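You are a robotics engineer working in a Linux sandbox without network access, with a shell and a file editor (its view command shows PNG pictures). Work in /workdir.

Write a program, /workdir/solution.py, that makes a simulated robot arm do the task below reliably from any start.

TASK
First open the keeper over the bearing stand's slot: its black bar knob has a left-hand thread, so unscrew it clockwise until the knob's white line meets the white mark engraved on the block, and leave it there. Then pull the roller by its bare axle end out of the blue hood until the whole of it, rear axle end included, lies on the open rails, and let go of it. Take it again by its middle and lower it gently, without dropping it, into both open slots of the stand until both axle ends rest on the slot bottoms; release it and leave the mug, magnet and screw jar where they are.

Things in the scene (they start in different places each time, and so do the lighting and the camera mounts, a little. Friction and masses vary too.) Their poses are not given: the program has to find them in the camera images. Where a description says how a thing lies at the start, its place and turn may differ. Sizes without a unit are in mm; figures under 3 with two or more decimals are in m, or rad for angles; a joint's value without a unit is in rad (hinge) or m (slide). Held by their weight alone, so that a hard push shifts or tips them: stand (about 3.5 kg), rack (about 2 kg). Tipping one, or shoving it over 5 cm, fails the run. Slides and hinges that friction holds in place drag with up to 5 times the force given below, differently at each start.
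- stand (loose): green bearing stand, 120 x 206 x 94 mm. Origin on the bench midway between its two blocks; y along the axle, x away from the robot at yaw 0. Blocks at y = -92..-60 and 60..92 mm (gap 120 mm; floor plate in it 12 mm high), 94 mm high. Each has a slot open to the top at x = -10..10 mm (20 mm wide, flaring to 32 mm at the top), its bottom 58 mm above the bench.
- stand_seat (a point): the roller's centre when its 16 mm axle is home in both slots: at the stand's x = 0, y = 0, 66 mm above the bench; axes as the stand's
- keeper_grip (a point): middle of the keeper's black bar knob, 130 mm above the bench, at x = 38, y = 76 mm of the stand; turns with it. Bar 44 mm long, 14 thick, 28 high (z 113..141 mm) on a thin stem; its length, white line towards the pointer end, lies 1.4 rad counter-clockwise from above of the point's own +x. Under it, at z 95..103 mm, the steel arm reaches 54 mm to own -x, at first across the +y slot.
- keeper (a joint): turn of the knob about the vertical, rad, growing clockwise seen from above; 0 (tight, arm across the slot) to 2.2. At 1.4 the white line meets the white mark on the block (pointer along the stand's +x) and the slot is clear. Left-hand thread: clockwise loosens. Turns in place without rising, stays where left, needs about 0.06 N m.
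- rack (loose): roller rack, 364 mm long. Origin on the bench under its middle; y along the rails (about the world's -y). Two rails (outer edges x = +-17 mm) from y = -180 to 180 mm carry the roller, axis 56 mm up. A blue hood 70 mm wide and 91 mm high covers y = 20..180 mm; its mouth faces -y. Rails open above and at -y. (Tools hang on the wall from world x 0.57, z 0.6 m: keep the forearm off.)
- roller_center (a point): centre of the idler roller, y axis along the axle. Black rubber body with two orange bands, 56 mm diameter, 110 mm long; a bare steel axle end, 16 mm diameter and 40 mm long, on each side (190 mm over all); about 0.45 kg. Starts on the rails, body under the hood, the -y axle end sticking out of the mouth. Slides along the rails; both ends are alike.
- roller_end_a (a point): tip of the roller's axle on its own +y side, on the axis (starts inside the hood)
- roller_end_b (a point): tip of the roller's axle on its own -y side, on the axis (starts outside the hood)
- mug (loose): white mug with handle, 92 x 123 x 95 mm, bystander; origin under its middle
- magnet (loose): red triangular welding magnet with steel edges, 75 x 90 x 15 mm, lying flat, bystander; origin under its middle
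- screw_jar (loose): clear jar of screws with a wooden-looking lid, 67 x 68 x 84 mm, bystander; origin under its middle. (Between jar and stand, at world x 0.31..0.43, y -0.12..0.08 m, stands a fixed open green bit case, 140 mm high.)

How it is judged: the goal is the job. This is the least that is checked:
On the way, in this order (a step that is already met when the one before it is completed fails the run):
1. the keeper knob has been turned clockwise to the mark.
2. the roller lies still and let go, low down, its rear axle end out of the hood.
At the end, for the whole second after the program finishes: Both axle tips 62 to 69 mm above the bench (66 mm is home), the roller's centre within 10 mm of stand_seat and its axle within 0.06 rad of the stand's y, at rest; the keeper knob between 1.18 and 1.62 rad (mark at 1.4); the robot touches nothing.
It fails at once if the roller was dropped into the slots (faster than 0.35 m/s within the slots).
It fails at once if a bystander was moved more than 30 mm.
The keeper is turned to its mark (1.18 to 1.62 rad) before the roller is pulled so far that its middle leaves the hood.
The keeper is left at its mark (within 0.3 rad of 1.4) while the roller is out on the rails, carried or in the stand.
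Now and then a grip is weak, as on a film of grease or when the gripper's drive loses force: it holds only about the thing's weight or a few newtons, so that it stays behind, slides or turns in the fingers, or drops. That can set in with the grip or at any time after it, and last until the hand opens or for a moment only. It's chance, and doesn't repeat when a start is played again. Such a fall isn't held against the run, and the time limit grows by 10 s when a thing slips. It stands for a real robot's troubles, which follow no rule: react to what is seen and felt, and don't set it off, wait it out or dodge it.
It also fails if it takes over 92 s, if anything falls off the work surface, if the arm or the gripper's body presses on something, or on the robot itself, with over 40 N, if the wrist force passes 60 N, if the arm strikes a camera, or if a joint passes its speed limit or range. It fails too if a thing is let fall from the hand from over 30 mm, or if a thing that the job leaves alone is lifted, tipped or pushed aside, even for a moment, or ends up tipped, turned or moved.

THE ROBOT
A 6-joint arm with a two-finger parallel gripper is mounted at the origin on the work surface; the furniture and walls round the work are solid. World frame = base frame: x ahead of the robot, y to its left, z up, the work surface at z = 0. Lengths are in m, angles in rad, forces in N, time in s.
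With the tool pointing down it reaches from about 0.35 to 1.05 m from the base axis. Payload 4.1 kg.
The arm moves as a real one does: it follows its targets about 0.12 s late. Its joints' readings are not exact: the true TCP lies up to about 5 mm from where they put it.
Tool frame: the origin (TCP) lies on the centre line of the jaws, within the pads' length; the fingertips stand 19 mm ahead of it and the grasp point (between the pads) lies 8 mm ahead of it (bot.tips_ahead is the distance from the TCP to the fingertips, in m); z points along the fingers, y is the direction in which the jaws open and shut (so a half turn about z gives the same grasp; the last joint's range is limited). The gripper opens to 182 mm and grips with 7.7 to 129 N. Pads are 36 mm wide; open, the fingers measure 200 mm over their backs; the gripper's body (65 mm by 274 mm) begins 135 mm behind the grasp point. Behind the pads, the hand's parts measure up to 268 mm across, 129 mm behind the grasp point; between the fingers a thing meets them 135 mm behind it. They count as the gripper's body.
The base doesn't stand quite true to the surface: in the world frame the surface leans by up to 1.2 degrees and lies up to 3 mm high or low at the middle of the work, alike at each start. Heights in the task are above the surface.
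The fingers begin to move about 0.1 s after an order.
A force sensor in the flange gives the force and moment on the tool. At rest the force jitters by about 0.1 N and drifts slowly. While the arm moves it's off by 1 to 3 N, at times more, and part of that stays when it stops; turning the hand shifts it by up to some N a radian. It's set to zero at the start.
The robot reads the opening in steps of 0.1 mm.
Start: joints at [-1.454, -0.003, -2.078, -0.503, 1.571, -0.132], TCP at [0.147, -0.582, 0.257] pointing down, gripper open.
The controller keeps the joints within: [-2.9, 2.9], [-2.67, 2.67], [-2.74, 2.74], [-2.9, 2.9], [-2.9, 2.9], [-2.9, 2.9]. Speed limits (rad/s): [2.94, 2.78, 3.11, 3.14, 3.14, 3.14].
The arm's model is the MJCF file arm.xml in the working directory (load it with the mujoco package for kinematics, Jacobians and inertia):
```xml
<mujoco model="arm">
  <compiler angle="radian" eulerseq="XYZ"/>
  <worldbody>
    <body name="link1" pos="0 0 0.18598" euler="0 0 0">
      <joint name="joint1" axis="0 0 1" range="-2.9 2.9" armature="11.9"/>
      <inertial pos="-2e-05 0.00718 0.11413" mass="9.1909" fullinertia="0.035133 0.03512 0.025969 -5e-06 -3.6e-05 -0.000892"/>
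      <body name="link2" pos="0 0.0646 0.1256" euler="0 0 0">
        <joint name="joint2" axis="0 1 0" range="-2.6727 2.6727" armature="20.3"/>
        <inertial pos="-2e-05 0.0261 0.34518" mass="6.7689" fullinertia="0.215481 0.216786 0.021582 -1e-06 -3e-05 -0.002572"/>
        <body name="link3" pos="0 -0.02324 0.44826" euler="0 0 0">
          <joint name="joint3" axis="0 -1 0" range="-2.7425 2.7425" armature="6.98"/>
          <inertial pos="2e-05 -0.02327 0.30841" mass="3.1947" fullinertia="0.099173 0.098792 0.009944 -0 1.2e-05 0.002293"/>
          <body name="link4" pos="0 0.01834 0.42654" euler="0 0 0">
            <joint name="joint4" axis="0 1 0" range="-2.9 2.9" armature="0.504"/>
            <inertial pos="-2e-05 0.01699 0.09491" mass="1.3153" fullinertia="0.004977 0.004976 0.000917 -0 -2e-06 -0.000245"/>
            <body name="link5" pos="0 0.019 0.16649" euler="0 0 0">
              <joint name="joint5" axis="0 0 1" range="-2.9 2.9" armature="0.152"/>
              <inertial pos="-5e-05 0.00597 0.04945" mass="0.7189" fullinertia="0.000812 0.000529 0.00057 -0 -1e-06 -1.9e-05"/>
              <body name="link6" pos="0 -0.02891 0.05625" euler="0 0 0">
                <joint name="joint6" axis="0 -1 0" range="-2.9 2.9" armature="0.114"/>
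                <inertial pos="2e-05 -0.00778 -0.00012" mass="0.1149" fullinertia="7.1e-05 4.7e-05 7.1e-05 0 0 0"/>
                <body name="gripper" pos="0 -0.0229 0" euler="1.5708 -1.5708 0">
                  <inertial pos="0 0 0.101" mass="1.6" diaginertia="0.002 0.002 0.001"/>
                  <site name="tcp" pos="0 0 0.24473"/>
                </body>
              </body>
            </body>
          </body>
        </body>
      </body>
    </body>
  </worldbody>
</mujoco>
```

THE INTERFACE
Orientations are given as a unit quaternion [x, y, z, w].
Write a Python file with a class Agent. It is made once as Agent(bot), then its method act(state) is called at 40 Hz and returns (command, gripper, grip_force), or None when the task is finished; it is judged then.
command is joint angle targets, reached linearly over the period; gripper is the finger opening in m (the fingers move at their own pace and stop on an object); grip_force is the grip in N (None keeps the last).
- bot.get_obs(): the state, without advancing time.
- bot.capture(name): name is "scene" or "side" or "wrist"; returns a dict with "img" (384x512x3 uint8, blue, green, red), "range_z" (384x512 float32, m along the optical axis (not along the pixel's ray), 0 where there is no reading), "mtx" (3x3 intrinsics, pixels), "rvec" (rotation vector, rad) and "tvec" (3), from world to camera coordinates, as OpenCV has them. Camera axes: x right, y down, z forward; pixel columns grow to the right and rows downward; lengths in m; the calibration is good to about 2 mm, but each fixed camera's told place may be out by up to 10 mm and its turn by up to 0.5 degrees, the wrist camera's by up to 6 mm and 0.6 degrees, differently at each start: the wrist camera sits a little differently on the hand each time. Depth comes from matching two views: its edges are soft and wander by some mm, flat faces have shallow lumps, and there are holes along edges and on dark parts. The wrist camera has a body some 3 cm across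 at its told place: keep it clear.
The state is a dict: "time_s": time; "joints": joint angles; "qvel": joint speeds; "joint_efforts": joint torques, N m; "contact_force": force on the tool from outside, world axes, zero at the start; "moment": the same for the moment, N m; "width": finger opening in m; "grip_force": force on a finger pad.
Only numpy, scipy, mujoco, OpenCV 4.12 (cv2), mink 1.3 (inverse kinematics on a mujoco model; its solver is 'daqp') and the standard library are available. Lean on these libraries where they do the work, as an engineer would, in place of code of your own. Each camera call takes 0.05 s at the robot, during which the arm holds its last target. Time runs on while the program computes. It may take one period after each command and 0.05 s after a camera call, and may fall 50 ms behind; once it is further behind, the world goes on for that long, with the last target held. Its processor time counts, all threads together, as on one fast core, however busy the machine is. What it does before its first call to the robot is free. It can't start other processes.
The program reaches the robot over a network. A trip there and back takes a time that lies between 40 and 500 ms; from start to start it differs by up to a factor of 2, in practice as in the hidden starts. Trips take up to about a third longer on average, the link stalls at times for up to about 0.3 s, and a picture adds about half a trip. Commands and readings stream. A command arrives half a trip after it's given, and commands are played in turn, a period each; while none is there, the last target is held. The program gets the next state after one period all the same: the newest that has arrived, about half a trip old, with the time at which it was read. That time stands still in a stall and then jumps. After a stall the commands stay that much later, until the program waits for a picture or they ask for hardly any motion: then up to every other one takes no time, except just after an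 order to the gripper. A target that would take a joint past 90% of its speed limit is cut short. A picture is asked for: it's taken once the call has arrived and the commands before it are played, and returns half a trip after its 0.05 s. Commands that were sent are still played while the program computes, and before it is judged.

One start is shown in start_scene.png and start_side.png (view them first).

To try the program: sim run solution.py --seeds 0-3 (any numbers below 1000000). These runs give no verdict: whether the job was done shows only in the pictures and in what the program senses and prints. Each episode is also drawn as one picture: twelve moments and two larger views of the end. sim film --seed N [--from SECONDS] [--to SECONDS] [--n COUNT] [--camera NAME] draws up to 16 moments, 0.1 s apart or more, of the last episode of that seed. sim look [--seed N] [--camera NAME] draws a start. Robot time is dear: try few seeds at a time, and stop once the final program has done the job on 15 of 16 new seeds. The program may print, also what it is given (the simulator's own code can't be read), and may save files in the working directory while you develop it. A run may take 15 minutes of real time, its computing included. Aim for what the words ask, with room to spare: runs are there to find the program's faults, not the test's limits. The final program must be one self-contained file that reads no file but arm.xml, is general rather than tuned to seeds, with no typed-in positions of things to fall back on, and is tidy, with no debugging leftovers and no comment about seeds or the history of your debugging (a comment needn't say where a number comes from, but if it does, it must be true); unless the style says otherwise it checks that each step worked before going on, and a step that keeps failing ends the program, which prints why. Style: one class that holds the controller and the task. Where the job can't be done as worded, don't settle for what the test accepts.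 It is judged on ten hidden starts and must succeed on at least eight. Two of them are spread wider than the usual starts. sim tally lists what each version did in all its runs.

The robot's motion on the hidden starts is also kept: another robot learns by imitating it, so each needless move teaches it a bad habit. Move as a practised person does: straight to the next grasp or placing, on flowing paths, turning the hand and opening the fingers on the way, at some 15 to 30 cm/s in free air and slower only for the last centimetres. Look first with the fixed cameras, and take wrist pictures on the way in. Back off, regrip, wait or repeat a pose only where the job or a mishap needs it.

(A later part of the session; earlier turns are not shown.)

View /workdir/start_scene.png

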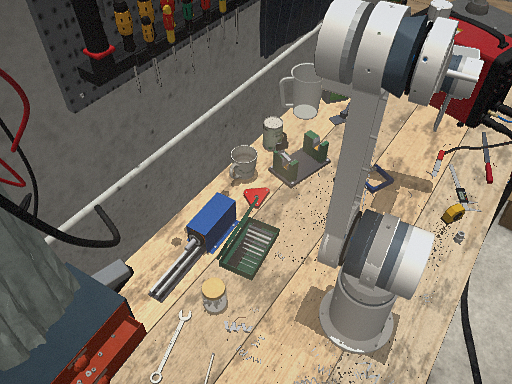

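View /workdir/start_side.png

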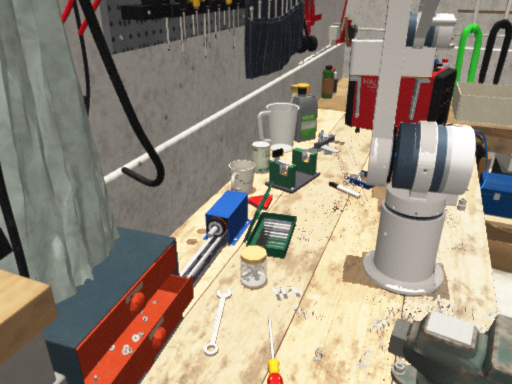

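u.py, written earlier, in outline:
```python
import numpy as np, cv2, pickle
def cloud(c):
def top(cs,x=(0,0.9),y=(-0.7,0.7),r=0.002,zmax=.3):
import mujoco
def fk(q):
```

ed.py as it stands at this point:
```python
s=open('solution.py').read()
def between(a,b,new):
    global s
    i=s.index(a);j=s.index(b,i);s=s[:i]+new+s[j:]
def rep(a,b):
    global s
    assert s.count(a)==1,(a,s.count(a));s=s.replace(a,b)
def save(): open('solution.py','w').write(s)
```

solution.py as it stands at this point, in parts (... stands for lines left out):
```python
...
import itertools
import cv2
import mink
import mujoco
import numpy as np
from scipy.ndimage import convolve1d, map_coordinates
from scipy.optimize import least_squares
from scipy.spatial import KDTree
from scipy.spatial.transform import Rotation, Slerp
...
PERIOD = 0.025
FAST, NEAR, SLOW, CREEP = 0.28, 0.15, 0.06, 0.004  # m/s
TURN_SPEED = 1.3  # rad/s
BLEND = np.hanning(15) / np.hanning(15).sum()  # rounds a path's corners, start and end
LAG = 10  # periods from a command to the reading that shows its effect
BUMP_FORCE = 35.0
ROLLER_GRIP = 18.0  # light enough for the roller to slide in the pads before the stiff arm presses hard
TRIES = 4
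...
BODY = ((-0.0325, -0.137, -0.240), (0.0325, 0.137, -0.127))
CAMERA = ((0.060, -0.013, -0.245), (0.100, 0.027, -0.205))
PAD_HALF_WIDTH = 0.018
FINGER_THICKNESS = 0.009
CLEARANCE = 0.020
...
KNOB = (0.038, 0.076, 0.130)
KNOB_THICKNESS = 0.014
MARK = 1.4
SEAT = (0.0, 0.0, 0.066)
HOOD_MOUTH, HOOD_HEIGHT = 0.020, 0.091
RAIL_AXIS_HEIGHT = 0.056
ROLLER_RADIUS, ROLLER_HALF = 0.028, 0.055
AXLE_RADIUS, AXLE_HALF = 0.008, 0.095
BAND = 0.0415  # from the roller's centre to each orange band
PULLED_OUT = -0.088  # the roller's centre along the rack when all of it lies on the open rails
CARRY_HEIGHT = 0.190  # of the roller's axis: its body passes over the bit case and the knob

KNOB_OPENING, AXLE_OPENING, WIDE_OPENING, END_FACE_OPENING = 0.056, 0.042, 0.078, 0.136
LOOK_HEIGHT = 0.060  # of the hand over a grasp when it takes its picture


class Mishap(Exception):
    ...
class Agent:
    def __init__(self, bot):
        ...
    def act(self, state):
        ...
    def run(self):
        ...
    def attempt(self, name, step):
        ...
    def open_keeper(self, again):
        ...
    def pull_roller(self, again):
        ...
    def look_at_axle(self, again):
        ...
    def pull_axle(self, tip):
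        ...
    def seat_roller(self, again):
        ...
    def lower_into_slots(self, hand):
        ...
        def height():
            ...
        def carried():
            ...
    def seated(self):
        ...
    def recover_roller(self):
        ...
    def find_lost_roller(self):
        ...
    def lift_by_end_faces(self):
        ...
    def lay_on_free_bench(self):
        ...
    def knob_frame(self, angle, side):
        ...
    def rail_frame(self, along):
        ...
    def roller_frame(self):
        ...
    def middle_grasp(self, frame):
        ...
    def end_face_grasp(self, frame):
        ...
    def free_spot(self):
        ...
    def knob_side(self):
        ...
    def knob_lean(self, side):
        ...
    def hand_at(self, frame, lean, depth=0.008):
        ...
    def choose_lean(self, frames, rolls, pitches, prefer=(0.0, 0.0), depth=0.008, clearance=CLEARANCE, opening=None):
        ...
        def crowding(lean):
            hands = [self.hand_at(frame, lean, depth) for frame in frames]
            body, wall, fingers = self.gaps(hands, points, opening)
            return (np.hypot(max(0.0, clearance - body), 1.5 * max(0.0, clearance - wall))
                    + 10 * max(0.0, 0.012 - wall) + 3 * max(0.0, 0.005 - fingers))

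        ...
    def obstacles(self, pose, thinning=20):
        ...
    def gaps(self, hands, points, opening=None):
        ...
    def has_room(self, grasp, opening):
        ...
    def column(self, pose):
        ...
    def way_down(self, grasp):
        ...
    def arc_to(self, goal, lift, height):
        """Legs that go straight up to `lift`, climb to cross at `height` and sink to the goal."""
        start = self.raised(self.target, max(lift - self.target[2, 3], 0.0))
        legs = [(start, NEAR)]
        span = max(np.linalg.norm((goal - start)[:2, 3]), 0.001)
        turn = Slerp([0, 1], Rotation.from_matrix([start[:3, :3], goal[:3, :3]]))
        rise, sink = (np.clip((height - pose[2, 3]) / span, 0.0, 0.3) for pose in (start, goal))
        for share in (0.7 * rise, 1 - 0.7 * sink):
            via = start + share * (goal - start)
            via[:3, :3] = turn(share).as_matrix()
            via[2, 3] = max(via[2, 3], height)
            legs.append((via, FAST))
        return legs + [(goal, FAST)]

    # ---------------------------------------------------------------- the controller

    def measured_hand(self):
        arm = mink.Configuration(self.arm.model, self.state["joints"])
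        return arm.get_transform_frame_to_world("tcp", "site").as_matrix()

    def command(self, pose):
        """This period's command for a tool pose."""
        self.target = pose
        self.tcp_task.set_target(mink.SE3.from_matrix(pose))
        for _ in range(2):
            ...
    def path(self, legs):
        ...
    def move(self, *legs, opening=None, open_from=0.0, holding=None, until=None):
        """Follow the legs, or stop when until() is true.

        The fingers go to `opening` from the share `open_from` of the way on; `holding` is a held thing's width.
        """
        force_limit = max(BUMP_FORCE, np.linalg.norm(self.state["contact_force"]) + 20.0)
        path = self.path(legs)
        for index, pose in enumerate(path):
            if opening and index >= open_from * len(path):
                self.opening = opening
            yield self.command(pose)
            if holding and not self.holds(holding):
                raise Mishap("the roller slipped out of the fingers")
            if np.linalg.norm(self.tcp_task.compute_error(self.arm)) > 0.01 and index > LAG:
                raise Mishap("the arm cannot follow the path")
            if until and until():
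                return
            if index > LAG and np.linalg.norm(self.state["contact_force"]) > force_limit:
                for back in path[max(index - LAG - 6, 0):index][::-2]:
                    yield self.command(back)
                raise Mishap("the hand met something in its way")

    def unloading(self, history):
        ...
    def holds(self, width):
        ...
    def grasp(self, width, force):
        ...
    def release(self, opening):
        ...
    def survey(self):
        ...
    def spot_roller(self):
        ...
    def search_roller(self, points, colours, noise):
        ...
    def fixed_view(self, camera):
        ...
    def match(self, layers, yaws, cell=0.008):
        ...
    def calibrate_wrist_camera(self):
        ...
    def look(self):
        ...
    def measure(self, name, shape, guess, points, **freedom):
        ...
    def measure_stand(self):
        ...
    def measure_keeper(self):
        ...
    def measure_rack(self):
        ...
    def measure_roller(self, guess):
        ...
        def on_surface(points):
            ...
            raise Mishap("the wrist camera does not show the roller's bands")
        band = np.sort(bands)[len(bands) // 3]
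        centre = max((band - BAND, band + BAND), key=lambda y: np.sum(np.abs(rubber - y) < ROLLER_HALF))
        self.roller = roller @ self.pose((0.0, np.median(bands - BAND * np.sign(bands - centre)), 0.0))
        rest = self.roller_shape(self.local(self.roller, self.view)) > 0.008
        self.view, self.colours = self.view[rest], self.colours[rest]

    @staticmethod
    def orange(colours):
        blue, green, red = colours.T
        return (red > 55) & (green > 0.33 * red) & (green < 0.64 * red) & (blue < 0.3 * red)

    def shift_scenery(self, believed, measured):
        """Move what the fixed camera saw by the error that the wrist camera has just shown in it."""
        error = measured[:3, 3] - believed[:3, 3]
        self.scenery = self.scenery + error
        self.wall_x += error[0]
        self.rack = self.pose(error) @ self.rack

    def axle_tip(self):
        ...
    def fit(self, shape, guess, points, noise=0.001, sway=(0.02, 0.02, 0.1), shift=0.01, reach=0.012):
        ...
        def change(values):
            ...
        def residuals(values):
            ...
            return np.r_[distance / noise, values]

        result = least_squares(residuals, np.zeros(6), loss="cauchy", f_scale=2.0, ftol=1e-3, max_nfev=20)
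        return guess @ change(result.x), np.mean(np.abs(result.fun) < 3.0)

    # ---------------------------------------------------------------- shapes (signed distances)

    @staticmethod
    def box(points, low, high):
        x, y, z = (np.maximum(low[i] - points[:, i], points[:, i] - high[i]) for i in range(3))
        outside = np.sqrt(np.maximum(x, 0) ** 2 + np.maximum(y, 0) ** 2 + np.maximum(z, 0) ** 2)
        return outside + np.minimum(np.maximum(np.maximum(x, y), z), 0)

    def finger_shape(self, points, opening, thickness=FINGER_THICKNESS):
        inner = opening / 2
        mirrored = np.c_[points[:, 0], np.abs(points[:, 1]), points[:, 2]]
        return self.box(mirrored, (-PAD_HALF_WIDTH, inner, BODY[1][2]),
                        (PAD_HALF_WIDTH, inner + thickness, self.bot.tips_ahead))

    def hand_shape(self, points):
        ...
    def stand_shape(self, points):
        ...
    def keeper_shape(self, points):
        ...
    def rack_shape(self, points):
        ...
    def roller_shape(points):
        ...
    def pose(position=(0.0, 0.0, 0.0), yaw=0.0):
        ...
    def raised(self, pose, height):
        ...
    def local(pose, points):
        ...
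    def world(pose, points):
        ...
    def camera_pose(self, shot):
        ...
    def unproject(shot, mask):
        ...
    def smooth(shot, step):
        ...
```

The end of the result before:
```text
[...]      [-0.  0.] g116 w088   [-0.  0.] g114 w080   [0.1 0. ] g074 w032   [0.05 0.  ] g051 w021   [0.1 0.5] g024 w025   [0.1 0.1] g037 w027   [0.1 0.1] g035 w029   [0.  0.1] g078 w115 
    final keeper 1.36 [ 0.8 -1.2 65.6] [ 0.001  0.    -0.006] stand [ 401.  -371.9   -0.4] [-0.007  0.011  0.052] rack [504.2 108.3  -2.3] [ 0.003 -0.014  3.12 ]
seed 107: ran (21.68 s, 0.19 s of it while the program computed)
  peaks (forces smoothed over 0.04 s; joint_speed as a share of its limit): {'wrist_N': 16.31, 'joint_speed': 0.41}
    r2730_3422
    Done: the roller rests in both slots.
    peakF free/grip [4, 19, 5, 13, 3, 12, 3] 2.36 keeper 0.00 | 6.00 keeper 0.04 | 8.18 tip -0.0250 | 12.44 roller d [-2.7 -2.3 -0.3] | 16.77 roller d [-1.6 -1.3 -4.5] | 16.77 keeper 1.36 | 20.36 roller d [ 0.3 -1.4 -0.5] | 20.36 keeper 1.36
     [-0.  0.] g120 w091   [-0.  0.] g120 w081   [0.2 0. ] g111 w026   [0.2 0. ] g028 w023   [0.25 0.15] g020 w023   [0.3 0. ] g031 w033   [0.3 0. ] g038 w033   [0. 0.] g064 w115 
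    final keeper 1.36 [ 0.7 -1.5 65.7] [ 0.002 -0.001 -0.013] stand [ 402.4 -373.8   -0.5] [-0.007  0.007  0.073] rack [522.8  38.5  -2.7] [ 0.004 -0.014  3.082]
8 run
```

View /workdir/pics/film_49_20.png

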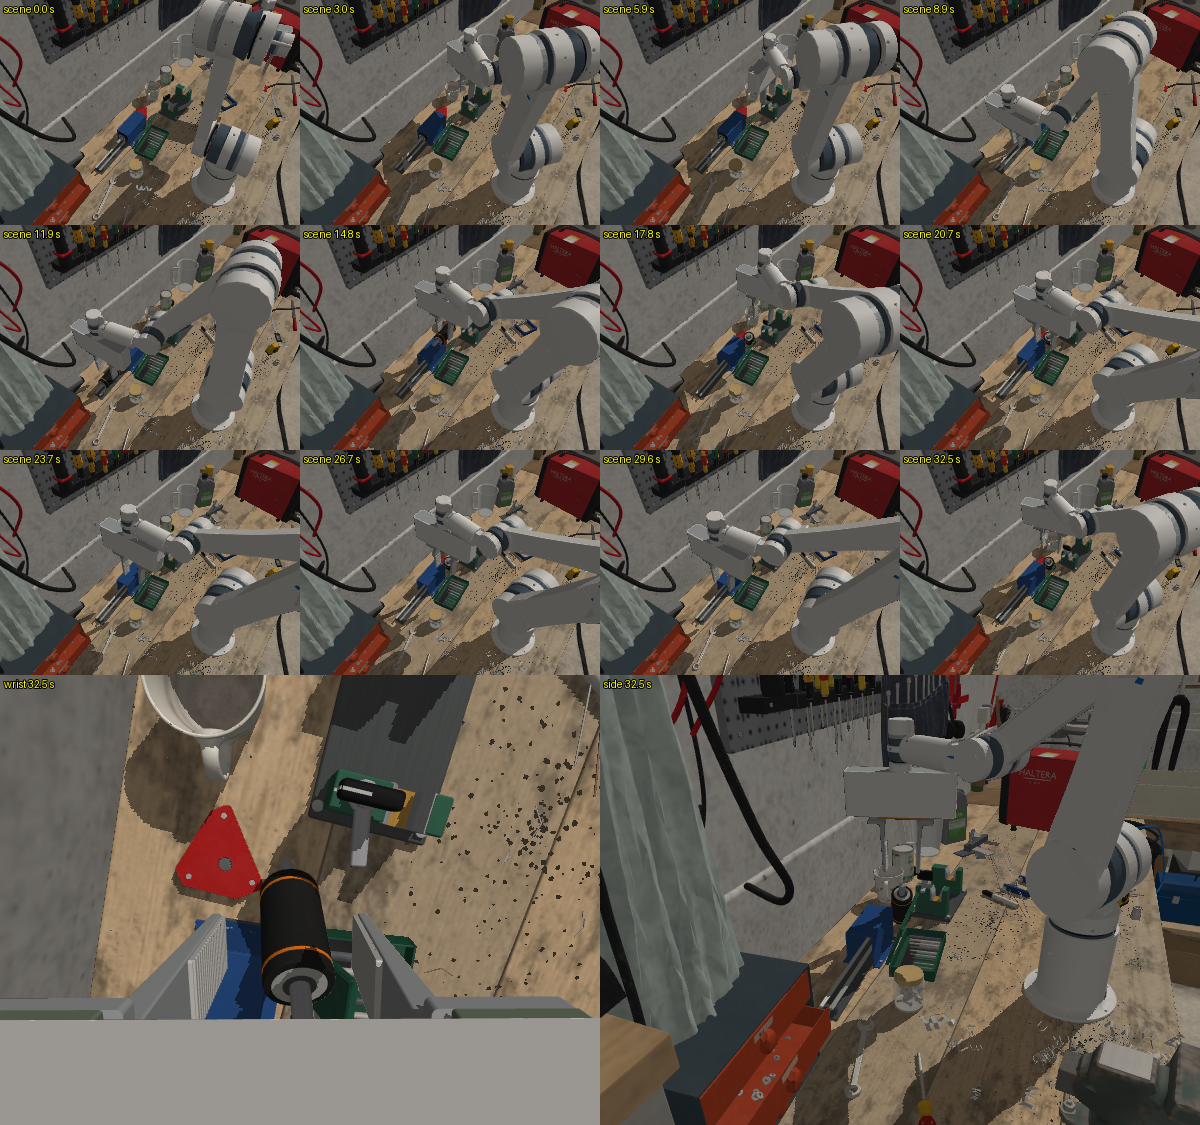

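```bash
cd /workdir; cat > kin.py <<'E'
from u import *
import glob,itertools
from solution import *
import solution as S
Q=np.vstack([pickle.load(open(f,'rb'))[1][:,19:25] for f in glob.glob('data/r*pkl')]);print(Q.min(0),Q.max(0))
res=[]
for sx,sy,sw,(rx,ry,roll,pit) in itertools.product((.31,.36,.46),(-.24,-.47),(-.55,.5),((.47,0,.1,0),(.56,-.02,.35,-.2),(.56,.17,.45,.4))):
    a=Agent(None);a.state={'joints':np.array([-1.454,-.003,-2.078,-.503,1.571,-.132])};a.arm.update(a.state['joints']);a.target=a.measured_hand()
    a.stand=a.pose((sx,sy,0),sw);a.rack=a.pose((rx,ry,0),np.pi);side=a.knob_side();out=[];qs=[]
    def go(*legs):
        q=[];e=0
        for p in a.path(legs): q.append(a.command(p)[0]);e=max(e,np.linalg.norm(a.tcp_task.compute_error(a.arm)))
        out.append(min(x[2] for x in q));qs.extend(q);return e
    e=[go((a.hand_at(a.raised(a.knob_frame(0,side),.06),(0,0)),FAST)),go(*[(a.hand_at(a.knob_frame(k,side),(0,0)),NEAR) for k in(0,.7,1.4)])]
    e+=[go(*a.arc_to(a.hand_at(a.raised(a.rail_frame(-.03),.075),(roll,0)),.175,.195))]
    e+=[go((a.hand_at(a.rail_frame(-.18),(roll,.65)),FAST),(a.hand_at(a.rail_frame(-.088),(roll,pit)),FAST))]
    h=a.hand_at(a.stand@a.pose(SEAT,-np.pi/2),(0,pit),0);e+=[go(*a.arc_to(a.raised(h,.124),.13,.19),(h,NEAR))]
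    qs=np.array(qs);print(sx,sy,sw,rx,ry,round(side),np.round(out,2),'err %.3f'%max(e),'q6 %.2f'%abs(qs[:,5]).max(),'v %.1f'%(abs(np.diff(qs,axis=0)).max()*40))
E
python kin.py
```

```text
[-1.4545 -0.3961 -2.6044 -2.0252  1.5129 -0.1314] [ 0.2272  0.7545 -2.0784 -0.321   2.217   2.7881]
0.31 -0.24 -0.55 0.47 0 0 [-2.52 -2.6  -2.6  -2.65 -2.71] err 0.017 q6 1.59 v 1.8
0.31 -0.24 -0.55 0.56 -0.02 0 [-2.52 -2.6  -2.6  -2.59 -2.71] err 0.022 q6 1.67 v 1.7
0.31 -0.24 -0.55 0.56 0.17 0 [-2.52 -2.6  -2.65 -2.53 -2.71] err 0.022 q6 1.82 v 1.4
0.31 -0.24 0.5 0.47 0 3 [-2.65 -2.71 -2.71 -2.65 -2.71] err 0.020 q6 1.95 v 1.3
0.31 -0.24 0.5 0.56 -0.02 3 [-2.65 -2.71 -2.71 -2.59 -2.71] err 0.072 q6 1.95 v 1.5
0.31 -0.24 0.5 0.56 0.17 3 [-2.65 -2.71 -2.71 -2.53 -2.65] err 0.020 q6 2.01 v 1.5
0.31 -0.47 -0.55 0.47 0 3 [-2.22 -2.28 -2.6  -2.65 -2.63] err 0.000 q6 2.71 v 1.4
0.31 -0.47 -0.55 0.56 -0.02 3 [-2.22 -2.28 -2.59 -2.59 -2.63] err 0.000 q6 2.71 v 1.5
0.31 -0.47 -0.55 0.56 0.17 3 [-2.22 -2.28 -2.66 -2.53 -2.71] err 0.005 q6 2.71 v 1.4
0.31 -0.47 0.5 0.47 0 3 [-2.39 -2.47 -2.6  -2.65 -2.63] err 0.000 q6 1.59 v 1.3
0.31 -0.47 0.5 0.56 -0.02 3 [-2.39 -2.47 -2.61 -2.59 -2.68] err 0.000 q6 1.67 v 1.5
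0.31 -0.47 0.5 0.56 0.17 3 [-2.39 -2.47 -2.71 -2.53 -2.65] err 0.000 q6 1.83 v 1.3
0.36 -0.24 -0.55 0.47 0 0 [-2.44 -2.51 -2.6  -2.65 -2.66] err 0.000 q6 1.59 v 1.9
0.36 -0.24 -0.55 0.56 -0.02 0 [-2.44 -2.51 -2.59 -2.59 -2.66] err 0.000 q6 1.67 v 1.8
0.36 -0.24 -0.55 0.56 0.17 0 [-2.44 -2.51 -2.61 -2.53 -2.71] err 0.006 q6 1.82 v 1.3
0.36 -0.24 0.5 0.47 0 3 [-2.58 -2.68 -2.68 -2.65 -2.66] err 0.000 q6 2.03 v 1.3
0.36 -0.24 0.5 0.56 -0.02 3 [-2.58 -2.68 -2.68 -2.59 -2.71] err 0.031 q6 2.03 v 1.5
0.36 -0.24 0.5 0.56 0.17 3 [-2.58 -2.68 -2.68 -2.53 -2.62] err 0.000 q6 2.03 v 1.5
0.36 -0.47 -0.55 0.47 0 3 [-2.17 -2.2  -2.6  -2.65 -2.63] err 0.000 q6 2.78 v 1.3
0.36 -0.47 -0.55 0.56 -0.02 3 [-2.17 -2.2  -2.59 -2.59 -2.59] err 0.000 q6 2.78 v 1.5
0.36 -0.47 -0.55 0.56 0.17 3 [-2.17 -2.2  -2.62 -2.53 -2.7 ] err 0.000 q6 2.78 v 1.3
0.36 -0.47 0.5 0.47 0 3 [-2.32 -2.39 -2.6  -2.65 -2.63] err 0.000 q6 1.67 v 1.3
0.36 -0.47 0.5 0.56 -0.02 3 [-2.32 -2.39 -2.59 -2.59 -2.64] err 0.000 q6 1.67 v 1.5
0.36 -0.47 0.5 0.56 0.17 3 [-2.32 -2.39 -2.67 -2.53 -2.63] err 0.000 q6 1.83 v 1.3
0.46 -0.24 -0.55 0.47 0 0 [-2.31 -2.29 -2.6  -2.65 -2.63] err 0.000 q6 1.59 v 1.7
0.46 -0.24 -0.55 0.56 -0.02 0 [-2.31 -2.29 -2.59 -2.59 -2.55] err 0.000 q6 1.67 v 1.7
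0.46 -0.24 -0.55 0.56 0.17 0 [-2.31 -2.29 -2.55 -2.53 -2.65] err 0.000 q6 1.82 v 1.4
0.46 -0.24 0.5 0.47 0 3 [-2.43 -2.49 -2.6  -2.65 -2.63] err 0.000 q6 2.15 v 1.3
0.46 -0.24 0.5 0.56 -0.02 3 [-2.43 -2.49 -2.59 -2.59 -2.58] err 0.000 q6 2.15 v 1.6
0.46 -0.24 0.5 0.56 0.17 3 [-2.43 -2.49 -2.57 -2.53 -2.58] err 0.000 q6 2.15 v 1.5
0.46 -0.47 -0.55 0.47 0 0 [-2.11 -2.01 -2.6  -2.65 -2.63] err 0.000 q6 1.64 v 1.3
0.46 -0.47 -0.55 0.56 -0.02 0 [-2.11 -2.01 -2.59 -2.59 -2.55] err 0.000 q6 1.67 v 1.5
0.46 -0.47 -0.55 0.56 0.17 0 [-2.11 -2.01 -2.57 -2.53 -2.64] err 0.000 q6 1.82 v 1.3
0.46 -0.47 0.5 0.47 0 3 [-2.19 -2.22 -2.6  -2.65 -2.63] err 0.000 q6 1.81 v 1.3
0.46 -0.47 0.5 0.56 -0.02 3 [-2.19 -2.22 -2.59 -2.59 -2.57] err 0.000 q6 1.81 v 1.5
0.46 -0.47 0.5 0.56 0.17 3 [-2.19 -2.22 -2.6  -2.53 -2.59] err 0.000 q6 1.82 v 1.4
```

```bash
cd /workdir; python - <<'E'
from ed import *
between("        for share in (0.7 * rise","    # ---------------------------------------------------------------- the controller",'''        radii = [min(self.wrist_radius(pose), ROOMY_RADIUS) for pose in (start, goal)]
        for share in np.linspace(0.7 * rise, 1 - 0.7 * sink, 5):
            via = start + share * (goal - start)
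            via[:3, :3] = turn(share).as_matrix()
            via[2, 3] = max(via[2, 3], height)
            bow = max(np.interp(share, [0, 1], radii) - self.wrist_radius(via), 0.0)
            via[:2, 3] *= 1 + bow / np.linalg.norm(via[:2, 3])
            legs.append((via, FAST))
        return legs + [(goal, FAST)]

    def wrist_radius(self, hand):
        return np.linalg.norm(self.world(hand, (0.0, 0.0, -0.3))[:2])

''')
rep("climb to cross at `height` and sink to the goal.","cross at `height`, bowing round the base, and sink to the goal.")
rep("TRIES = 4","TIGHT_RADIUS, ROOMY_RADIUS = 0.38, 0.44  # of the wrist from the base axis: nearer in, the elbow folds shut\nTRIES = 4")
rep("+ 3 * max(0.0, 0.005 - fingers))","+ 3 * max(0.0, 0.005 - fingers)\n                    + max(0.0, TIGHT_RADIUS - self.wrist_radius(hands[0])))")
rep('''self.arm)) > 0.01 and index > LAG:
''','''self.arm)) > 0.02:
                self.target = self.hand_of(self.arm)
''')
rep('''    def measured_hand(self):
        arm = mink.Configuration(self.arm.model, self.state["joints"])
        return arm.get_transform_frame_to_world("tcp", "site").as_matrix()
''','''    @staticmethod
    def hand_of(arm):
        return arm.get_transform_frame_to_world("tcp", "site").as_matrix()

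    def measured_hand(self):
        return self.hand_of(mink.Configuration(self.arm.model, self.state["joints"]))
''')
rep("PULLED_OUT = -0.088  # the roller's centre along the rack when all of it lies on the open rails","PULLED_OUT = -0.088  # where the pull aims the roller's centre along the rack, clear of the hood")
save()
E
python kin.py | awk 'NR>1' | sort -k13 | head -40 | grep -E "2\.7[01] |2\.6[6-9]|2\.7[01]\]"; sed -n '/def free_spot/,$p' solution.py; awk 'length>120' solution.py; python -m pyflakes solution.py
```

```text
0.36 -0.24 -0.55 0.47 0 0 [-2.44 -2.51 -2.6  -2.65 -2.66] err 0.000 q6 1.59 v 1.9
0.36 -0.24 -0.55 0.56 -0.02 0 [-2.44 -2.51 -2.59 -2.59 -2.66] err 0.000 q6 1.67 v 1.8
0.31 -0.24 -0.55 0.56 0.17 0 [-2.52 -2.6  -2.6  -2.53 -2.66] err 0.000 q6 1.82 v 1.4
0.36 -0.24 0.5 0.47 0 3 [-2.58 -2.68 -2.68 -2.65 -2.66] err 0.000 q6 2.03 v 1.3
0.36 -0.24 0.5 0.56 0.17 3 [-2.58 -2.68 -2.68 -2.53 -2.61] err 0.000 q6 2.04 v 1.5
0.31 -0.47 -0.55 0.47 0 3 [-2.22 -2.28 -2.6  -2.65 -2.63] err 0.000 q6 2.71 v 1.4
0.31 -0.47 -0.55 0.56 0.17 3 [-2.22 -2.28 -2.6  -2.53 -2.63] err 0.000 q6 2.71 v 1.4
0.31 -0.47 -0.55 0.56 -0.02 3 [-2.22 -2.28 -2.59 -2.59 -2.59] err 0.000 q6 2.71 v 1.5
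0.31 -0.24 -0.55 0.47 0 0 [-2.52 -2.6  -2.6  -2.65 -2.71] err 0.017 q6 1.59 v 1.8
0.31 -0.24 0.5 0.47 0 3 [-2.65 -2.71 -2.71 -2.65 -2.71] err 0.020 q6 1.95 v 1.3
0.31 -0.24 0.5 0.56 0.17 3 [-2.65 -2.71 -2.71 -2.53 -2.61] err 0.020 q6 2.02 v 1.5
0.31 -0.24 -0.55 0.56 -0.02 0 [-2.52 -2.6  -2.6  -2.59 -2.71] err 0.022 q6 1.67 v 1.7
0.36 -0.24 0.5 0.56 -0.02 3 [-2.58 -2.68 -2.68 -2.59 -2.71] err 0.031 q6 2.03 v 1.5
0.31 -0.24 0.5 0.56 -0.02 3 [-2.65 -2.71 -2.71 -2.59 -2.71] err 0.072 q6 1.95 v 1.5
    def free_spot(self):
        """Where the roller's centre can lie on the bench, near the stand and with nothing round it."""
        radius, bearing = np.mgrid[0.44:0.53:4j, -1.2:0.8:40j].reshape(2, -1)
        spots = np.c_[radius * np.cos(bearing), radius * np.sin(bearing)]
        room = KDTree(self.scenery[:, :2]).query(spots, k=[5])[0][:, 0]
        best = np.argmax(np.minimum(room, 0.13) - 0.05 * np.linalg.norm(spots - self.stand[:2, 3], axis=1))
        return (*spots[best], self.stand[2, 3] + ROLLER_RADIUS)

    def knob_side(self):
        """Take the knob with the camera over the stand, unless the last joint would run out of range."""
        x, y, _ = self.world(self.stand, KNOB)
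        first_joint = np.arctan2(y, x) - np.arcsin(0.079 / np.hypot(x, y))
        last_joint = first_joint + np.pi - np.arctan2(self.stand[1, 0], self.stand[0, 0])
        return np.pi if last_joint < self.arm.model.jnt_range[5, 1] - 0.1 else 0.0

    def knob_lean(self, side):
        sweep = [self.knob_frame(angle, side) for angle in np.linspace(self.keeper, MARK, 5)]
        return self.choose_lean(sweep + [self.raised(sweep[0], LOOK_HEIGHT)], (-0.2, 0.2), (0.0, 0.0), clearance=0.012)

    def hand_at(self, frame, lean, depth=0.008):
        """Tool pose for a grasp frame (x along the thing, z up) whose origin lies `depth` ahead of the TCP.

        lean is (roll about the thing's length, pitch towards the frame's +x).
        """
        turn = np.eye(4)
        turn[:3, :3] = Rotation.from_euler("XYX", (*lean, np.pi)).as_matrix()
        turn[:3, 3] = -depth * turn[:3, 2]
        return frame @ turn

    def choose_lean(self, frames, rolls, pitches, prefer=(0.0, 0.0), depth=0.008, clearance=CLEARANCE, opening=None):
        """The lean within the ranges, nearest to `prefer`, that keeps the hand's body clear at all frames.

        If an opening is given, the fingers have to find room as well.
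        """
        points = self.obstacles(frames[0])

        def crowding(lean):
            hands = [self.hand_at(frame, lean, depth) for frame in frames]
            body, wall, fingers = self.gaps(hands, points, opening)
            return (np.hypot(max(0.0, clearance - body), 1.5 * max(0.0, clearance - wall))
                    + 10 * max(0.0, 0.012 - wall) + 3 * max(0.0, 0.005 - fingers)
                    + max(0.0, TIGHT_RADIUS - self.wrist_radius(hands[0])))

        step = 0.1 if opening else 0.05
        leans = itertools.product(*(np.arange(low, high + 0.01, step) for low, high in (rolls, pitches)))
        best_cost, best = np.inf, None
        for effort, lean in sorted((0.02 * np.hypot(*np.subtract(lean, prefer)), lean) for lean in leans):
            if effort >= best_cost:
                break
            cost = effort + crowding(lean)
            if cost < best_cost:
                best_cost, best = cost, lean
        return best

    def obstacles(self, pose, thinning=20):
        """The seen points that a hand working at this pose could touch."""
        keeper = self.stand @ self.pose((*KNOB[:2], 0.103), yaw=-self.keeper)
        keeper_arm = self.world(keeper, np.mgrid[-0.054:0.0:8j, -0.008:0.008:3j, 0:1].reshape(3, -1).T)
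        points = np.vstack([self.scenery[self.scenery[:, 2] > 0.11], self.view[::thinning], keeper_arm])
        distance = np.linalg.norm(points - pose[:3, 3], axis=1)
        return points[(distance < 0.1) | ((distance < 0.35) & (points[:, 2] > 0.05))]

    def gaps(self, hands, points, opening=None):
        """Least distances over these tool poses: body to points, body to wall, fingers to points."""
        parts = [BODY, CAMERA]
        if opening:
            back = opening / 2 + FINGER_THICKNESS
            parts.append(((-PAD_HALF_WIDTH, -back, 0.0), (PAD_HALF_WIDTH, back, self.bot.tips_ahead)))
        corners = np.array([corner for part in parts for corner in itertools.product(*zip(*part))])
        near = np.vstack([self.local(hand, points) for hand in hands])
        return (np.minimum(self.box(near, *BODY), self.box(near, *CAMERA)).min(initial=1.0),
                self.wall_x - max(self.world(hand, corners)[:, 0].max() for hand in hands),
                self.finger_shape(near, opening).min(initial=1.0) if opening else 1.0)

    def has_room(self, grasp, opening):
        return min(self.gaps(self.column(grasp), self.obstacles(grasp, thinning=2), opening)) > 0.003

    def column(self, pose):
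        """A pose and those passed on coming straight down to it."""
        return [self.raised(pose, height) for height in (0.0, LOOK_HEIGHT / 2, LOOK_HEIGHT)]

    def way_down(self, grasp):
        """Legs that line the hand up over a grasp and end slowly in it."""
        drop = self.target[2, 3] - grasp[2, 3]
        heights = (max(drop - 0.02, 0.04), 0.012)
        return [(self.raised(grasp, min(drop, height)), NEAR) for height in heights] + [(grasp, SLOW)]

    def arc_to(self, goal, lift, height):
        """Legs that go straight up to `lift`, cross at `height`, bowing round the base, and sink to the goal."""
        start = self.raised(self.target, max(lift - self.target[2, 3], 0.0))
        legs = [(start, NEAR)]
        span = max(np.linalg.norm((goal - start)[:2, 3]), 0.001)
        turn = Slerp([0, 1], Rotation.from_matrix([start[:3, :3], goal[:3, :3]]))
        rise, sink = (np.clip((height - pose[2, 3]) / span, 0.0, 0.3) for pose in (start, goal))
        radii = [min(self.wrist_radius(pose), ROOMY_RADIUS) for pose in (start, goal)]
        for share in np.linspace(0.7 * rise, 1 - 0.7 * sink, 5):
            via = start + share * (goal - start)
            via[:3, :3] = turn(share).as_matrix()
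            via[2, 3] = max(via[2, 3], height)
            bow = max(np.interp(share, [0, 1], radii) - self.wrist_radius(via), 0.0)
            via[:2, 3] *= 1 + bow / np.linalg.norm(via[:2, 3])
            legs.append((via, FAST))
        return legs + [(goal, FAST)]

    def wrist_radius(self, hand):
        return np.linalg.norm(self.world(hand, (0.0, 0.0, -0.3))[:2])

    # ---------------------------------------------------------------- the controller

    @staticmethod
    def hand_of(arm):
        return arm.get_transform_frame_to_world("tcp", "site").as_matrix()

    def measured_hand(self):
        return self.hand_of(mink.Configuration(self.arm.model, self.state["joints"]))

    def command(self, pose):
        """This period's command for a tool pose."""
        self.target = pose
        self.tcp_task.set_target(mink.SE3.from_matrix(pose))
        for _ in range(2):
            step = mink.solve_ik(self.arm, [self.tcp_task], PERIOD, "daqp", damping=1e-6, limits=self.limits)
            self.arm.integrate_inplace(step, PERIOD)
        return self.arm.q, self.opening, self.grip

    def path(self, legs):
        """One pose per period along straight legs (pose, speed), blended into one motion."""
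        poses, times = [self.target], [0.0]
        for pose, speed in legs:
            step = np.linalg.inv(poses[-1]) @ pose
            angle = Rotation.from_matrix(step[:3, :3]).magnitude()
            times.append(times[-1] + max(np.linalg.norm(step[:3, 3]) / speed, angle / TURN_SPEED, 0.001))
            poses.append(pose)
        poses = np.array(poses)
        lead = (len(BLEND) // 2 - 1) * PERIOD
        clock = np.clip(np.arange(PERIOD - lead, times[-1] + lead + PERIOD, PERIOD), 0.0, times[-1])
        path = np.tile(np.eye(4), (len(clock), 1, 1))
        path[:, :3, :3] = Slerp(times, Rotation.from_matrix(poses[:, :3, :3]))(clock).as_matrix()
        path[:, :3, 3] = np.transpose([np.interp(clock, times, poses[:, i, 3]) for i in range(3)])
        path = convolve1d(path, BLEND, axis=0, mode="nearest")
        path[:, :3, :3] = Rotation.from_matrix(path[:, :3, :3]).as_matrix()
        return path

    def move(self, *legs, opening=None, open_from=0.0, holding=None, until=None):
        """Follow the legs, or stop when until() is true.

        The fingers go to `opening` from the share `open_from` of the way on; `holding` is a held thing's width.
        """
        force_limit = max(BUMP_FORCE, np.linalg.norm(self.state["contact_force"]) + 20.0)
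        path = self.path(legs)
        for index, pose in enumerate(path):
            if opening and index >= open_from * len(path):
                self.opening = opening
            yield self.command(pose)
            if holding and not self.holds(holding):
                raise Mishap("the roller slipped out of the fingers")
            if np.linalg.norm(self.tcp_task.compute_error(self.arm)) > 0.02:
                self.target = self.hand_of(self.arm)
                raise Mishap("the arm cannot follow the path")
            if until and until():
                return
            if index > LAG and np.linalg.norm(self.state["contact_force"]) > force_limit:
                for back in path[max(index - LAG - 6, 0):index][::-2]:
                    yield self.command(back)
                raise Mishap("the hand met something in its way")

    def unloading(self, history):
        """How far the upward force on the hand exceeds its recent values, which are kept in `history`."""
        history.append(self.state["contact_force"][2])
        return history[-1] - np.median(history[-30:])

    def holds(self, width):
        return self.opening == 0.0 and abs(self.state["width"] - width) < 0.006

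    def grasp(self, width, force):
        """Close the fingers on something of the given width; if the grip comes out weak, take it afresh."""
        for _ in range(2):
            self.opening, self.grip = 0.0, force
            since, last_width = self.state["time_s"] + 0.6, self.state["width"]
            while self.state["time_s"] < since + (0.03 if self.state["grip_force"] > force / 2 else 0.2):
                yield self.command(self.target)
                if self.state["width"] < last_width - 0.001:
                    since, last_width = self.state["time_s"], self.state["width"]
            if not self.holds(width):
                raise Mishap(f"the fingers stopped at {self.state['width'] * 1000:.0f} mm, not {width * 1000:.0f} mm")
            if self.state["grip_force"] > force / 2:
                return
            yield from self.release(width + 0.012)
        raise Mishap("the grip stays weak")

    def release(self, opening):
        self.opening = opening
        for _ in range(int(3.0 / PERIOD)):
            if self.state["width"] > opening - 0.008:
                return
            yield self.command(self.target)
        raise Mishap("the fingers do not open")

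    # ---------------------------------------------------------------- fixed cameras

    def survey(self):
        """Find the stand, the rack and the obstacles round them."""
        for camera in ("scene", "side", "scene"):
            points, colours, smooth = self.fixed_view(camera)
            blue, green, red = colours.T
            tall = (points[:, 2] > 0.06) & (points[:, 2] < 0.15)
            low = (points[:, 2] > 0.012) & (points[:, 2] < 0.07)
            blocks = [(-0.032, 0.062, 0.060, 0.092), (-0.032, 0.062, -0.092, -0.060)]
            stand, stand_score = self.match(
                [(points[tall & (green > 1.15 * red) & (green > 1.05 * blue)], blocks, 0.6),
                 (points[tall], blocks, 0.4), (points[tall], [(-0.045, 0.075, -0.04, 0.04)], -1.0)],
                np.arange(-1.2, 1.21, 0.1))
            rack, rack_score = self.match(
                [(points[tall & (blue > 1.5 * red) & (blue > 1.2 * green)], [(-0.035, 0.035, 0.02, 0.18)], 0.7),
                 (points[low], [(-0.017, 0.017, -0.18, 0.02)], 0.3)],
                np.pi + np.arange(-0.6, 0.61, 0.06))
            if min(stand_score, rack_score) > 0.45:
                break
        else:
            raise Mishap("the fixed cameras do not show the stand and the rack")
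        self.stand = self.fit(self.stand_shape, stand, points, noise=0.003, sway=(0.002, 0.002, 0.2))[0]
        self.rack = self.fit(self.rack_shape, rack, points, noise=0.003, sway=(0.002, 0.002, 0.2))[0]
        self.keeper = 0.0

        points = points[smooth & (points[:, 2] > 0.018)]
        behind = (points[:, 0] > self.rack[0, 3] + 0.05) & (points[:, 2] < 0.22) & (np.abs(points[:, 1]) < 0.3)
        self.wall_x = np.median(points[behind, 0])
        self.scenery = points[points[:, 0] < self.wall_x - 0.025]

    def spot_roller(self):
        """The roller's pose once it lies still, from whichever camera shows it, or None."""
        for camera, noise in (("wrist", 0.001), ("scene", 0.003), ("side", 0.003)):
            before = None
            for _ in range(25):
                if camera == "wrist":
                    self.look()
                    found = self.search_roller(self.view, self.colours, noise)
                else:
                    found = self.search_roller(*self.fixed_view(camera)[:2], noise)
                if found is None:
                    break
                if before is not None and np.hypot(*self.local(found, before[:3, 3])[::2]) < noise:
                    return found
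                before = found
        return None

    def search_roller(self, points, colours, noise):
        """Look for a black cylinder with orange bands on the bench, up to the rails' end."""
        x, y, z = points.T
        raised = (z > 0.025) & (z < 0.16) & (x < self.wall_x) & (y < self.rack[1, 3] + 0.2)
        orange = raised & self.orange(colours)
        body = points[orange | (raised & (colours.max(axis=1) < 65))]
        guess, score = self.match(
            [(points[orange], [(-0.024, 0.024, y - 0.008, y + 0.008) for y in (-BAND, BAND)], 0.5),
             (body, [(-0.024, 0.024, -ROLLER_HALF, ROLLER_HALF)], 0.5),
             (points[orange], [(-0.024, 0.024, -0.02, 0.02)], -1.0)], np.arange(0.0, np.pi, 0.13))
        if score < 0.3:
            return None
        x, y, z = self.local(guess, body).T
        crest = (np.abs(x) < 0.016) & (np.abs(y) < ROLLER_HALF - 0.005)
        if crest.sum() < 20:
            return None
        slope, top = np.polyfit(y[crest], z[crest], 1)
        guess[2, 3] = top - 0.9 * ROLLER_RADIUS
        guess[:3, :3] = guess[:3, :3] @ Rotation.from_euler("x", np.arctan(slope)).as_matrix()
        found, support = self.fit(self.roller_shape, guess, body, noise, sway=(0.3, 0.001, 0.3), reach=0.02)
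        on_bands = np.abs(self.roller_shape(self.local(found, points[orange]))) < 0.008
        return found if support > 0.85 and on_bands.sum() >= 8 else None

    def fixed_view(self, camera):
        """Points within reach, levelled on the bench and without the arm; their colours; which lie off edges."""
        shot = self.bot.capture(camera)
        seen = shot["range_z"] > 0
        points = self.world(self.camera_pose(shot), self.unproject(shot, seen))
        keep = (np.hypot(points[:, 0], points[:, 1]) < 0.95) & (points[:, 0] > 0) & (np.abs(points[:, 2] - 0.23) < 0.27)
        points, colours, smooth = points[keep], shot["img"][seen][keep], self.smooth(shot, 0.03)[seen][keep]

        bench = points[np.abs(points[:, 2]) < 0.03][::10]
        for _ in range(4):
            basis = np.c_[bench[:, :2], np.ones(len(bench))]
            plane = np.linalg.lstsq(basis, bench[:, 2], rcond=None)[0]
            error = bench[:, 2] - basis @ plane
            bench = bench[np.abs(error) < 2.2 * error.std()]
        points[:, 2] -= points[:, :2] @ plane[:2] + plane[2]

        free = self.hand_shape(self.local(self.target, points)) > 0.03
        for near, far in itertools.pairwise(self.arm.data.xpos[:7]):
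            link = far - near
            share = np.clip((points - near) @ link / (link @ link), 0, 1)
            free &= np.linalg.norm(points - near - share[:, None] * link, axis=1) > 0.14
        return points[free], colours[free].astype(float), smooth[free]

    def match(self, layers, yaws, cell=0.008):
        """Best pose on the bench, and its score, for a plan view given as (points, rectangles, weight) layers."""
        if len(layers[0][0]) == 0:
            return None, 0.0
        half = int(max(np.abs(rectangles).max() for _, rectangles, _ in layers) / cell) + 4
        origin = layers[0][0][:, :2].min(axis=0) - 0.2
        size = ((layers[0][0][:, :2].max(axis=0) + 0.2 - origin) / cell).astype(int)
        grids = np.zeros((len(layers), *size), np.float32)
        for grid, (points, _, _) in zip(grids, layers):
            cells = np.round((points[:, :2] - origin) / cell).astype(int)
            grid[tuple(cells[((cells >= 0) & (cells < size)).all(axis=1)].T)] = 1
        u, v = np.mgrid[-half:half + 1, -half:half + 1] * cell
        best, best_score = None, -np.inf
        for yaw in yaws:
            x, y = u * np.cos(yaw) + v * np.sin(yaw), v * np.cos(yaw) - u * np.sin(yaw)
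            score = 0
            for grid, (_, rectangles, weight) in zip(grids, layers):
                inside = np.any([(x > x0) & (x < x1) & (y > y0) & (y < y1) for x0, x1, y0, y1 in rectangles], axis=0)
                score += cv2.filter2D(grid, -1, np.float32(inside * weight / inside.sum()))
            if score.max() > best_score:
                place = origin + cell * np.array(np.unravel_index(score.argmax(), size))
                best, best_score = self.pose((*place, 0.0), yaw), score.max()
        return best, best_score

    # ---------------------------------------------------------------- wrist camera

    def calibrate_wrist_camera(self):
        """Correct the camera's told place on the hand from its picture of the hand itself."""
        shot = self.bot.capture("wrist")
        self.told_mount = np.linalg.inv(self.target) @ self.camera_pose(shot)
        points = self.world(self.told_mount, self.unproject(shot, self.smooth(shot, 0.008)))
        pads = points[(points[:, 2] > -0.05) & (points[:, 2] < 0.008)]
        body = points[points[:, 2] < -0.145][::12]
        hand = self.fit(self.hand_shape, np.eye(4), np.vstack([pads, body]), sway=(0.005,) * 3, shift=0.003)[0]
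        self.mount = np.linalg.inv(hand) @ self.told_mount

        # Those faces leave the offset along the fingers open: take it from the fingertips' outline.
        offsets = np.linspace(-0.01, 0.01, 41)
        x, z = np.meshgrid(np.linspace(-0.012, 0.012, 25), self.bot.tips_ahead + offsets)
        found = []
        for y in (-self.state["width"] / 2, self.state["width"] / 2):
            rays = self.local(self.mount, np.stack([x, np.full_like(x, y), z], axis=-1)) @ np.transpose(shot["mtx"])
            red = map_coordinates(shot["img"][..., 2], [rays[..., i] / rays[..., 2] for i in (1, 0)], float, order=1)
            found.append(offsets[np.median(np.abs(np.gradient(red, axis=0)), axis=1).argmax()])
        if np.ptp(found) < 0.005:
            self.mount[2, 3] -= np.mean(found)

    def look(self):
        """Take a wrist picture into self.view, leaving out the hand; return the hand's pose at that moment."""
        shot = self.bot.capture("wrist")
        self.state = self.bot.get_obs()
        hand = self.camera_pose(shot) @ np.linalg.inv(self.told_mount)
        usable = self.smooth(shot, 0.012)
        usable[::2, ::2] = usable[1::2, 1::2] = False
        points = self.world(self.mount, self.unproject(shot, usable))
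        free = (points[:, 2] > -0.09) & (self.finger_shape(points, self.state["width"], 0.015) > 0.007)
        self.view, self.colours = self.world(hand, points[free]), shot["img"][usable][free].astype(float)
        return hand

    def measure(self, name, shape, guess, points, **freedom):
        pose, support = self.fit(shape, guess, points, **freedom)
        if support < 0.6:
            raise Mishap(f"the wrist camera does not show the {name} where it should be")
        return pose

    def measure_stand(self):
        stand = self.measure("stand", self.stand_shape, self.stand, self.view)
        self.shift_scenery(self.stand, stand)
        self.stand = stand

    def measure_keeper(self):
        points = self.local(self.stand, self.view) - (*KNOB[:2], 0.0)
        points = points[(np.hypot(points[:, 0], points[:, 1]) < 0.06) & (np.abs(points[:, 2] - 0.123) < 0.024)]
        if len(points) < 50:
            raise Mishap("the wrist camera does not show the knob")
        angles = np.arange(-0.1, 2.3, 0.02)
        misfit = [np.minimum(self.keeper_shape(self.local(self.pose(yaw=-angle), points)), 0.008) for angle in angles]
        self.keeper = angles[np.linalg.norm(misfit, axis=1).argmin()]

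    def measure_rack(self):
        rack = self.measure("rack", self.rack_shape, self.rack, self.view)
        x, y, z = self.local(rack, self.view).T
        roof = np.sort(y[(np.abs(x) < 0.03) & (np.abs(z - HOOD_HEIGHT) < 0.003) & (np.abs(y - 0.1) < 0.12)])
        if len(roof) < 200:
            raise Mishap("the wrist camera does not show the hood's mouth")
        rack = rack @ self.pose((0.0, roof[10] - HOOD_MOUTH, 0.0))
        self.shift_scenery(self.rack, rack)
        self.rack = rack

    def measure_roller(self, guess):
        """Fit the roller's axis to its rubber body, its place along the axis to the bands; take it out of the view."""
        orange = self.orange(self.colours)
        body = self.view[orange | (self.colours.max(axis=1) < 80)]
        body = body[body[:, 2] > guess[2, 3] + guess[2, 1] * self.local(guess, body)[:, 1] - 0.015]
        roller = self.measure("roller", self.roller_shape, guess, body, sway=(0.3, 0.001, 0.3), reach=0.025)

        def on_surface(points):
            x, y, z = self.local(roller, points).T
            return y[(np.abs(np.hypot(x, z) - ROLLER_RADIUS) < 0.004) & (np.abs(y) < 0.15)]

        rubber, bands = on_surface(body), on_surface(self.view[orange])
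        if len(bands) < 15:
            raise Mishap("the wrist camera does not show the roller's bands")
        band = np.sort(bands)[len(bands) // 3]
        centre = max((band - BAND, band + BAND), key=lambda y: np.sum(np.abs(rubber - y) < ROLLER_HALF))
        self.roller = roller @ self.pose((0.0, np.median(bands - BAND * np.sign(bands - centre)), 0.0))
        rest = self.roller_shape(self.local(self.roller, self.view)) > 0.008
        self.view, self.colours = self.view[rest], self.colours[rest]

    @staticmethod
    def orange(colours):
        blue, green, red = colours.T
        return (red > 55) & (green > 0.33 * red) & (green < 0.64 * red) & (blue < 0.3 * red)

    def shift_scenery(self, believed, measured):
        """Move what the fixed camera saw by the error that the wrist camera has just shown in it."""
        error = measured[:3, 3] - believed[:3, 3]
        self.scenery = self.scenery + error
        self.wall_x += error[0]
        self.rack = self.pose(error) @ self.rack

    def axle_tip(self):
        """Where along the rack the outer tip of the axle lies."""
        x, y, z = self.local(self.rack, self.view).T
        along = np.sort(y[(np.abs(x) < 0.006) & (np.abs(z - RAIL_AXIS_HEIGHT - 0.007) < 0.004)
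                          & (y < HOOD_MOUTH) & (y > -0.23)])
        if len(along) < 15:
            raise Mishap("the wrist camera does not show the axle end")
        return along[2] - 0.001

    def fit(self, shape, guess, points, noise=0.001, sway=(0.02, 0.02, 0.1), shift=0.01, reach=0.012):
        """Pose near the guess that lays the shape on the points, and the share of the nearby points it explains.

        sway (rad about each own axis) and shift say how far off the guess is likely to be.
        """
        points = self.local(guess, points[np.abs(points - guess[:3, 3]).max(axis=1) < 0.2])
        points = points[::1 + len(points) // 15000]
        points = points[np.abs(shape(points)) < reach]
        if len(points) < 60:
            return guess, 0.0
        points = points[::1 + len(points) // 2500]
        on_bench = shape in (self.stand_shape, self.rack_shape)
        scale = np.r_[[shift] * 3, sway]

        def change(values):
            pose = self.pose(values[:3] * scale[:3])
            pose[:3, :3] = cv2.Rodrigues(values[3:] * scale[3:])[0]
            return pose

        def residuals(values):
            moved = self.local(change(values), points)
            distance = np.minimum(shape(moved), moved[:, 2]) if on_bench else shape(moved)
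            return np.r_[distance / noise, values]

        result = least_squares(residuals, np.zeros(6), loss="cauchy", f_scale=2.0, ftol=1e-3, max_nfev=20)
        return guess @ change(result.x), np.mean(np.abs(result.fun) < 3.0)

    # ---------------------------------------------------------------- shapes (signed distances)

    @staticmethod
    def box(points, low, high):
        x, y, z = (np.maximum(low[i] - points[:, i], points[:, i] - high[i]) for i in range(3))
        outside = np.sqrt(np.maximum(x, 0) ** 2 + np.maximum(y, 0) ** 2 + np.maximum(z, 0) ** 2)
        return outside + np.minimum(np.maximum(np.maximum(x, y), z), 0)

    def finger_shape(self, points, opening, thickness=FINGER_THICKNESS):
        inner = opening / 2
        mirrored = np.c_[points[:, 0], np.abs(points[:, 1]), points[:, 2]]
        return self.box(mirrored, (-PAD_HALF_WIDTH, inner, BODY[1][2]),
                        (PAD_HALF_WIDTH, inner + thickness, self.bot.tips_ahead))

    def hand_shape(self, points):
        """The hand with thickened fingers, so that a fit cannot take their backs for the pads."""
        return np.minimum(self.finger_shape(points, self.state["width"], 0.03), self.box(points, *BODY))

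    def stand_shape(self, points):
        x, y, z = points.T
        blocks = self.box(np.c_[x, np.abs(y), z], (-0.032, 0.060, 0.0), (0.062, 0.092, 0.094))
        slot_side = np.maximum(0.010 - np.abs(x), 0.92 * (0.016 - np.abs(x)) + 0.39 * (z - 0.094))
        slotted = np.maximum(blocks, np.minimum(slot_side, z - 0.058))
        return np.minimum(slotted, self.box(points, (-0.045, -0.103, -0.01), (0.075, 0.103, 0.012)))

    def keeper_shape(self, points):
        """The centre lines of the bar's and the arm's top faces, about the stem."""
        bar = self.box(self.local(self.pose(yaw=MARK), points), (-0.022, 0.0, 0.141), (0.022, 0.0, 0.141))
        return np.minimum(bar, self.box(points, (-0.054, 0.0, 0.103), (0.0, 0.0, 0.103)))

    def rack_shape(self, points):
        x, y, z = points.T
        rails = np.maximum(np.hypot(np.abs(x) - 0.012, z - 0.025) - 0.005, np.abs(y) - 0.18)
        hood = self.box(points, (-0.035, HOOD_MOUTH, -0.01), (0.035, 0.18, HOOD_HEIGHT))
        foot = self.box(points, (-0.028, -0.182, -0.01), (0.028, 0.182, 0.004))
        return np.minimum(np.minimum(rails, hood), foot)

    @staticmethod
    def roller_shape(points):
        radial, axial = np.hypot(points[:, 0], points[:, 2]), np.abs(points[:, 1])
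        return np.minimum(np.maximum(radial - ROLLER_RADIUS, axial - ROLLER_HALF),
                          np.maximum(radial - AXLE_RADIUS, axial - AXLE_HALF))

    # ---------------------------------------------------------------- geometry

    @staticmethod
    def pose(position=(0.0, 0.0, 0.0), yaw=0.0):
        pose = np.eye(4)
        pose[:2, :2] = [[np.cos(yaw), -np.sin(yaw)], [np.sin(yaw), np.cos(yaw)]]
        pose[:3, 3] = position
        return pose

    def raised(self, pose, height):
        return self.pose((0.0, 0.0, height)) @ pose

    @staticmethod
    def local(pose, points):
        return (points - pose[:3, 3]) @ pose[:3, :3]

    @staticmethod
    def world(pose, points):
        return points @ pose[:3, :3].T + pose[:3, 3]

    def camera_pose(self, shot):
        view = self.pose(np.ravel(shot["tvec"]))
        view[:3, :3] = cv2.Rodrigues(np.asarray(shot["rvec"], float))[0]
        return np.linalg.inv(view)

    @staticmethod
    def unproject(shot, mask):
        rows, columns = np.nonzero(mask)
        rays = np.c_[columns, rows, np.ones(len(rows))] @ np.linalg.inv(shot["mtx"]).T
        return rays * shot["range_z"][mask][:, None]

    @staticmethod
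    def smooth(shot, step):
        """Pixels whose depth is read and differs by less than `step` among their neighbours."""
        depth, around = shot["range_z"], np.ones((3, 3), np.uint8)
        nearest = cv2.erode(np.where(depth > 0, depth, np.float32(10)), around)
        return (depth > 0) & (cv2.dilate(depth, around) - nearest < step)
```

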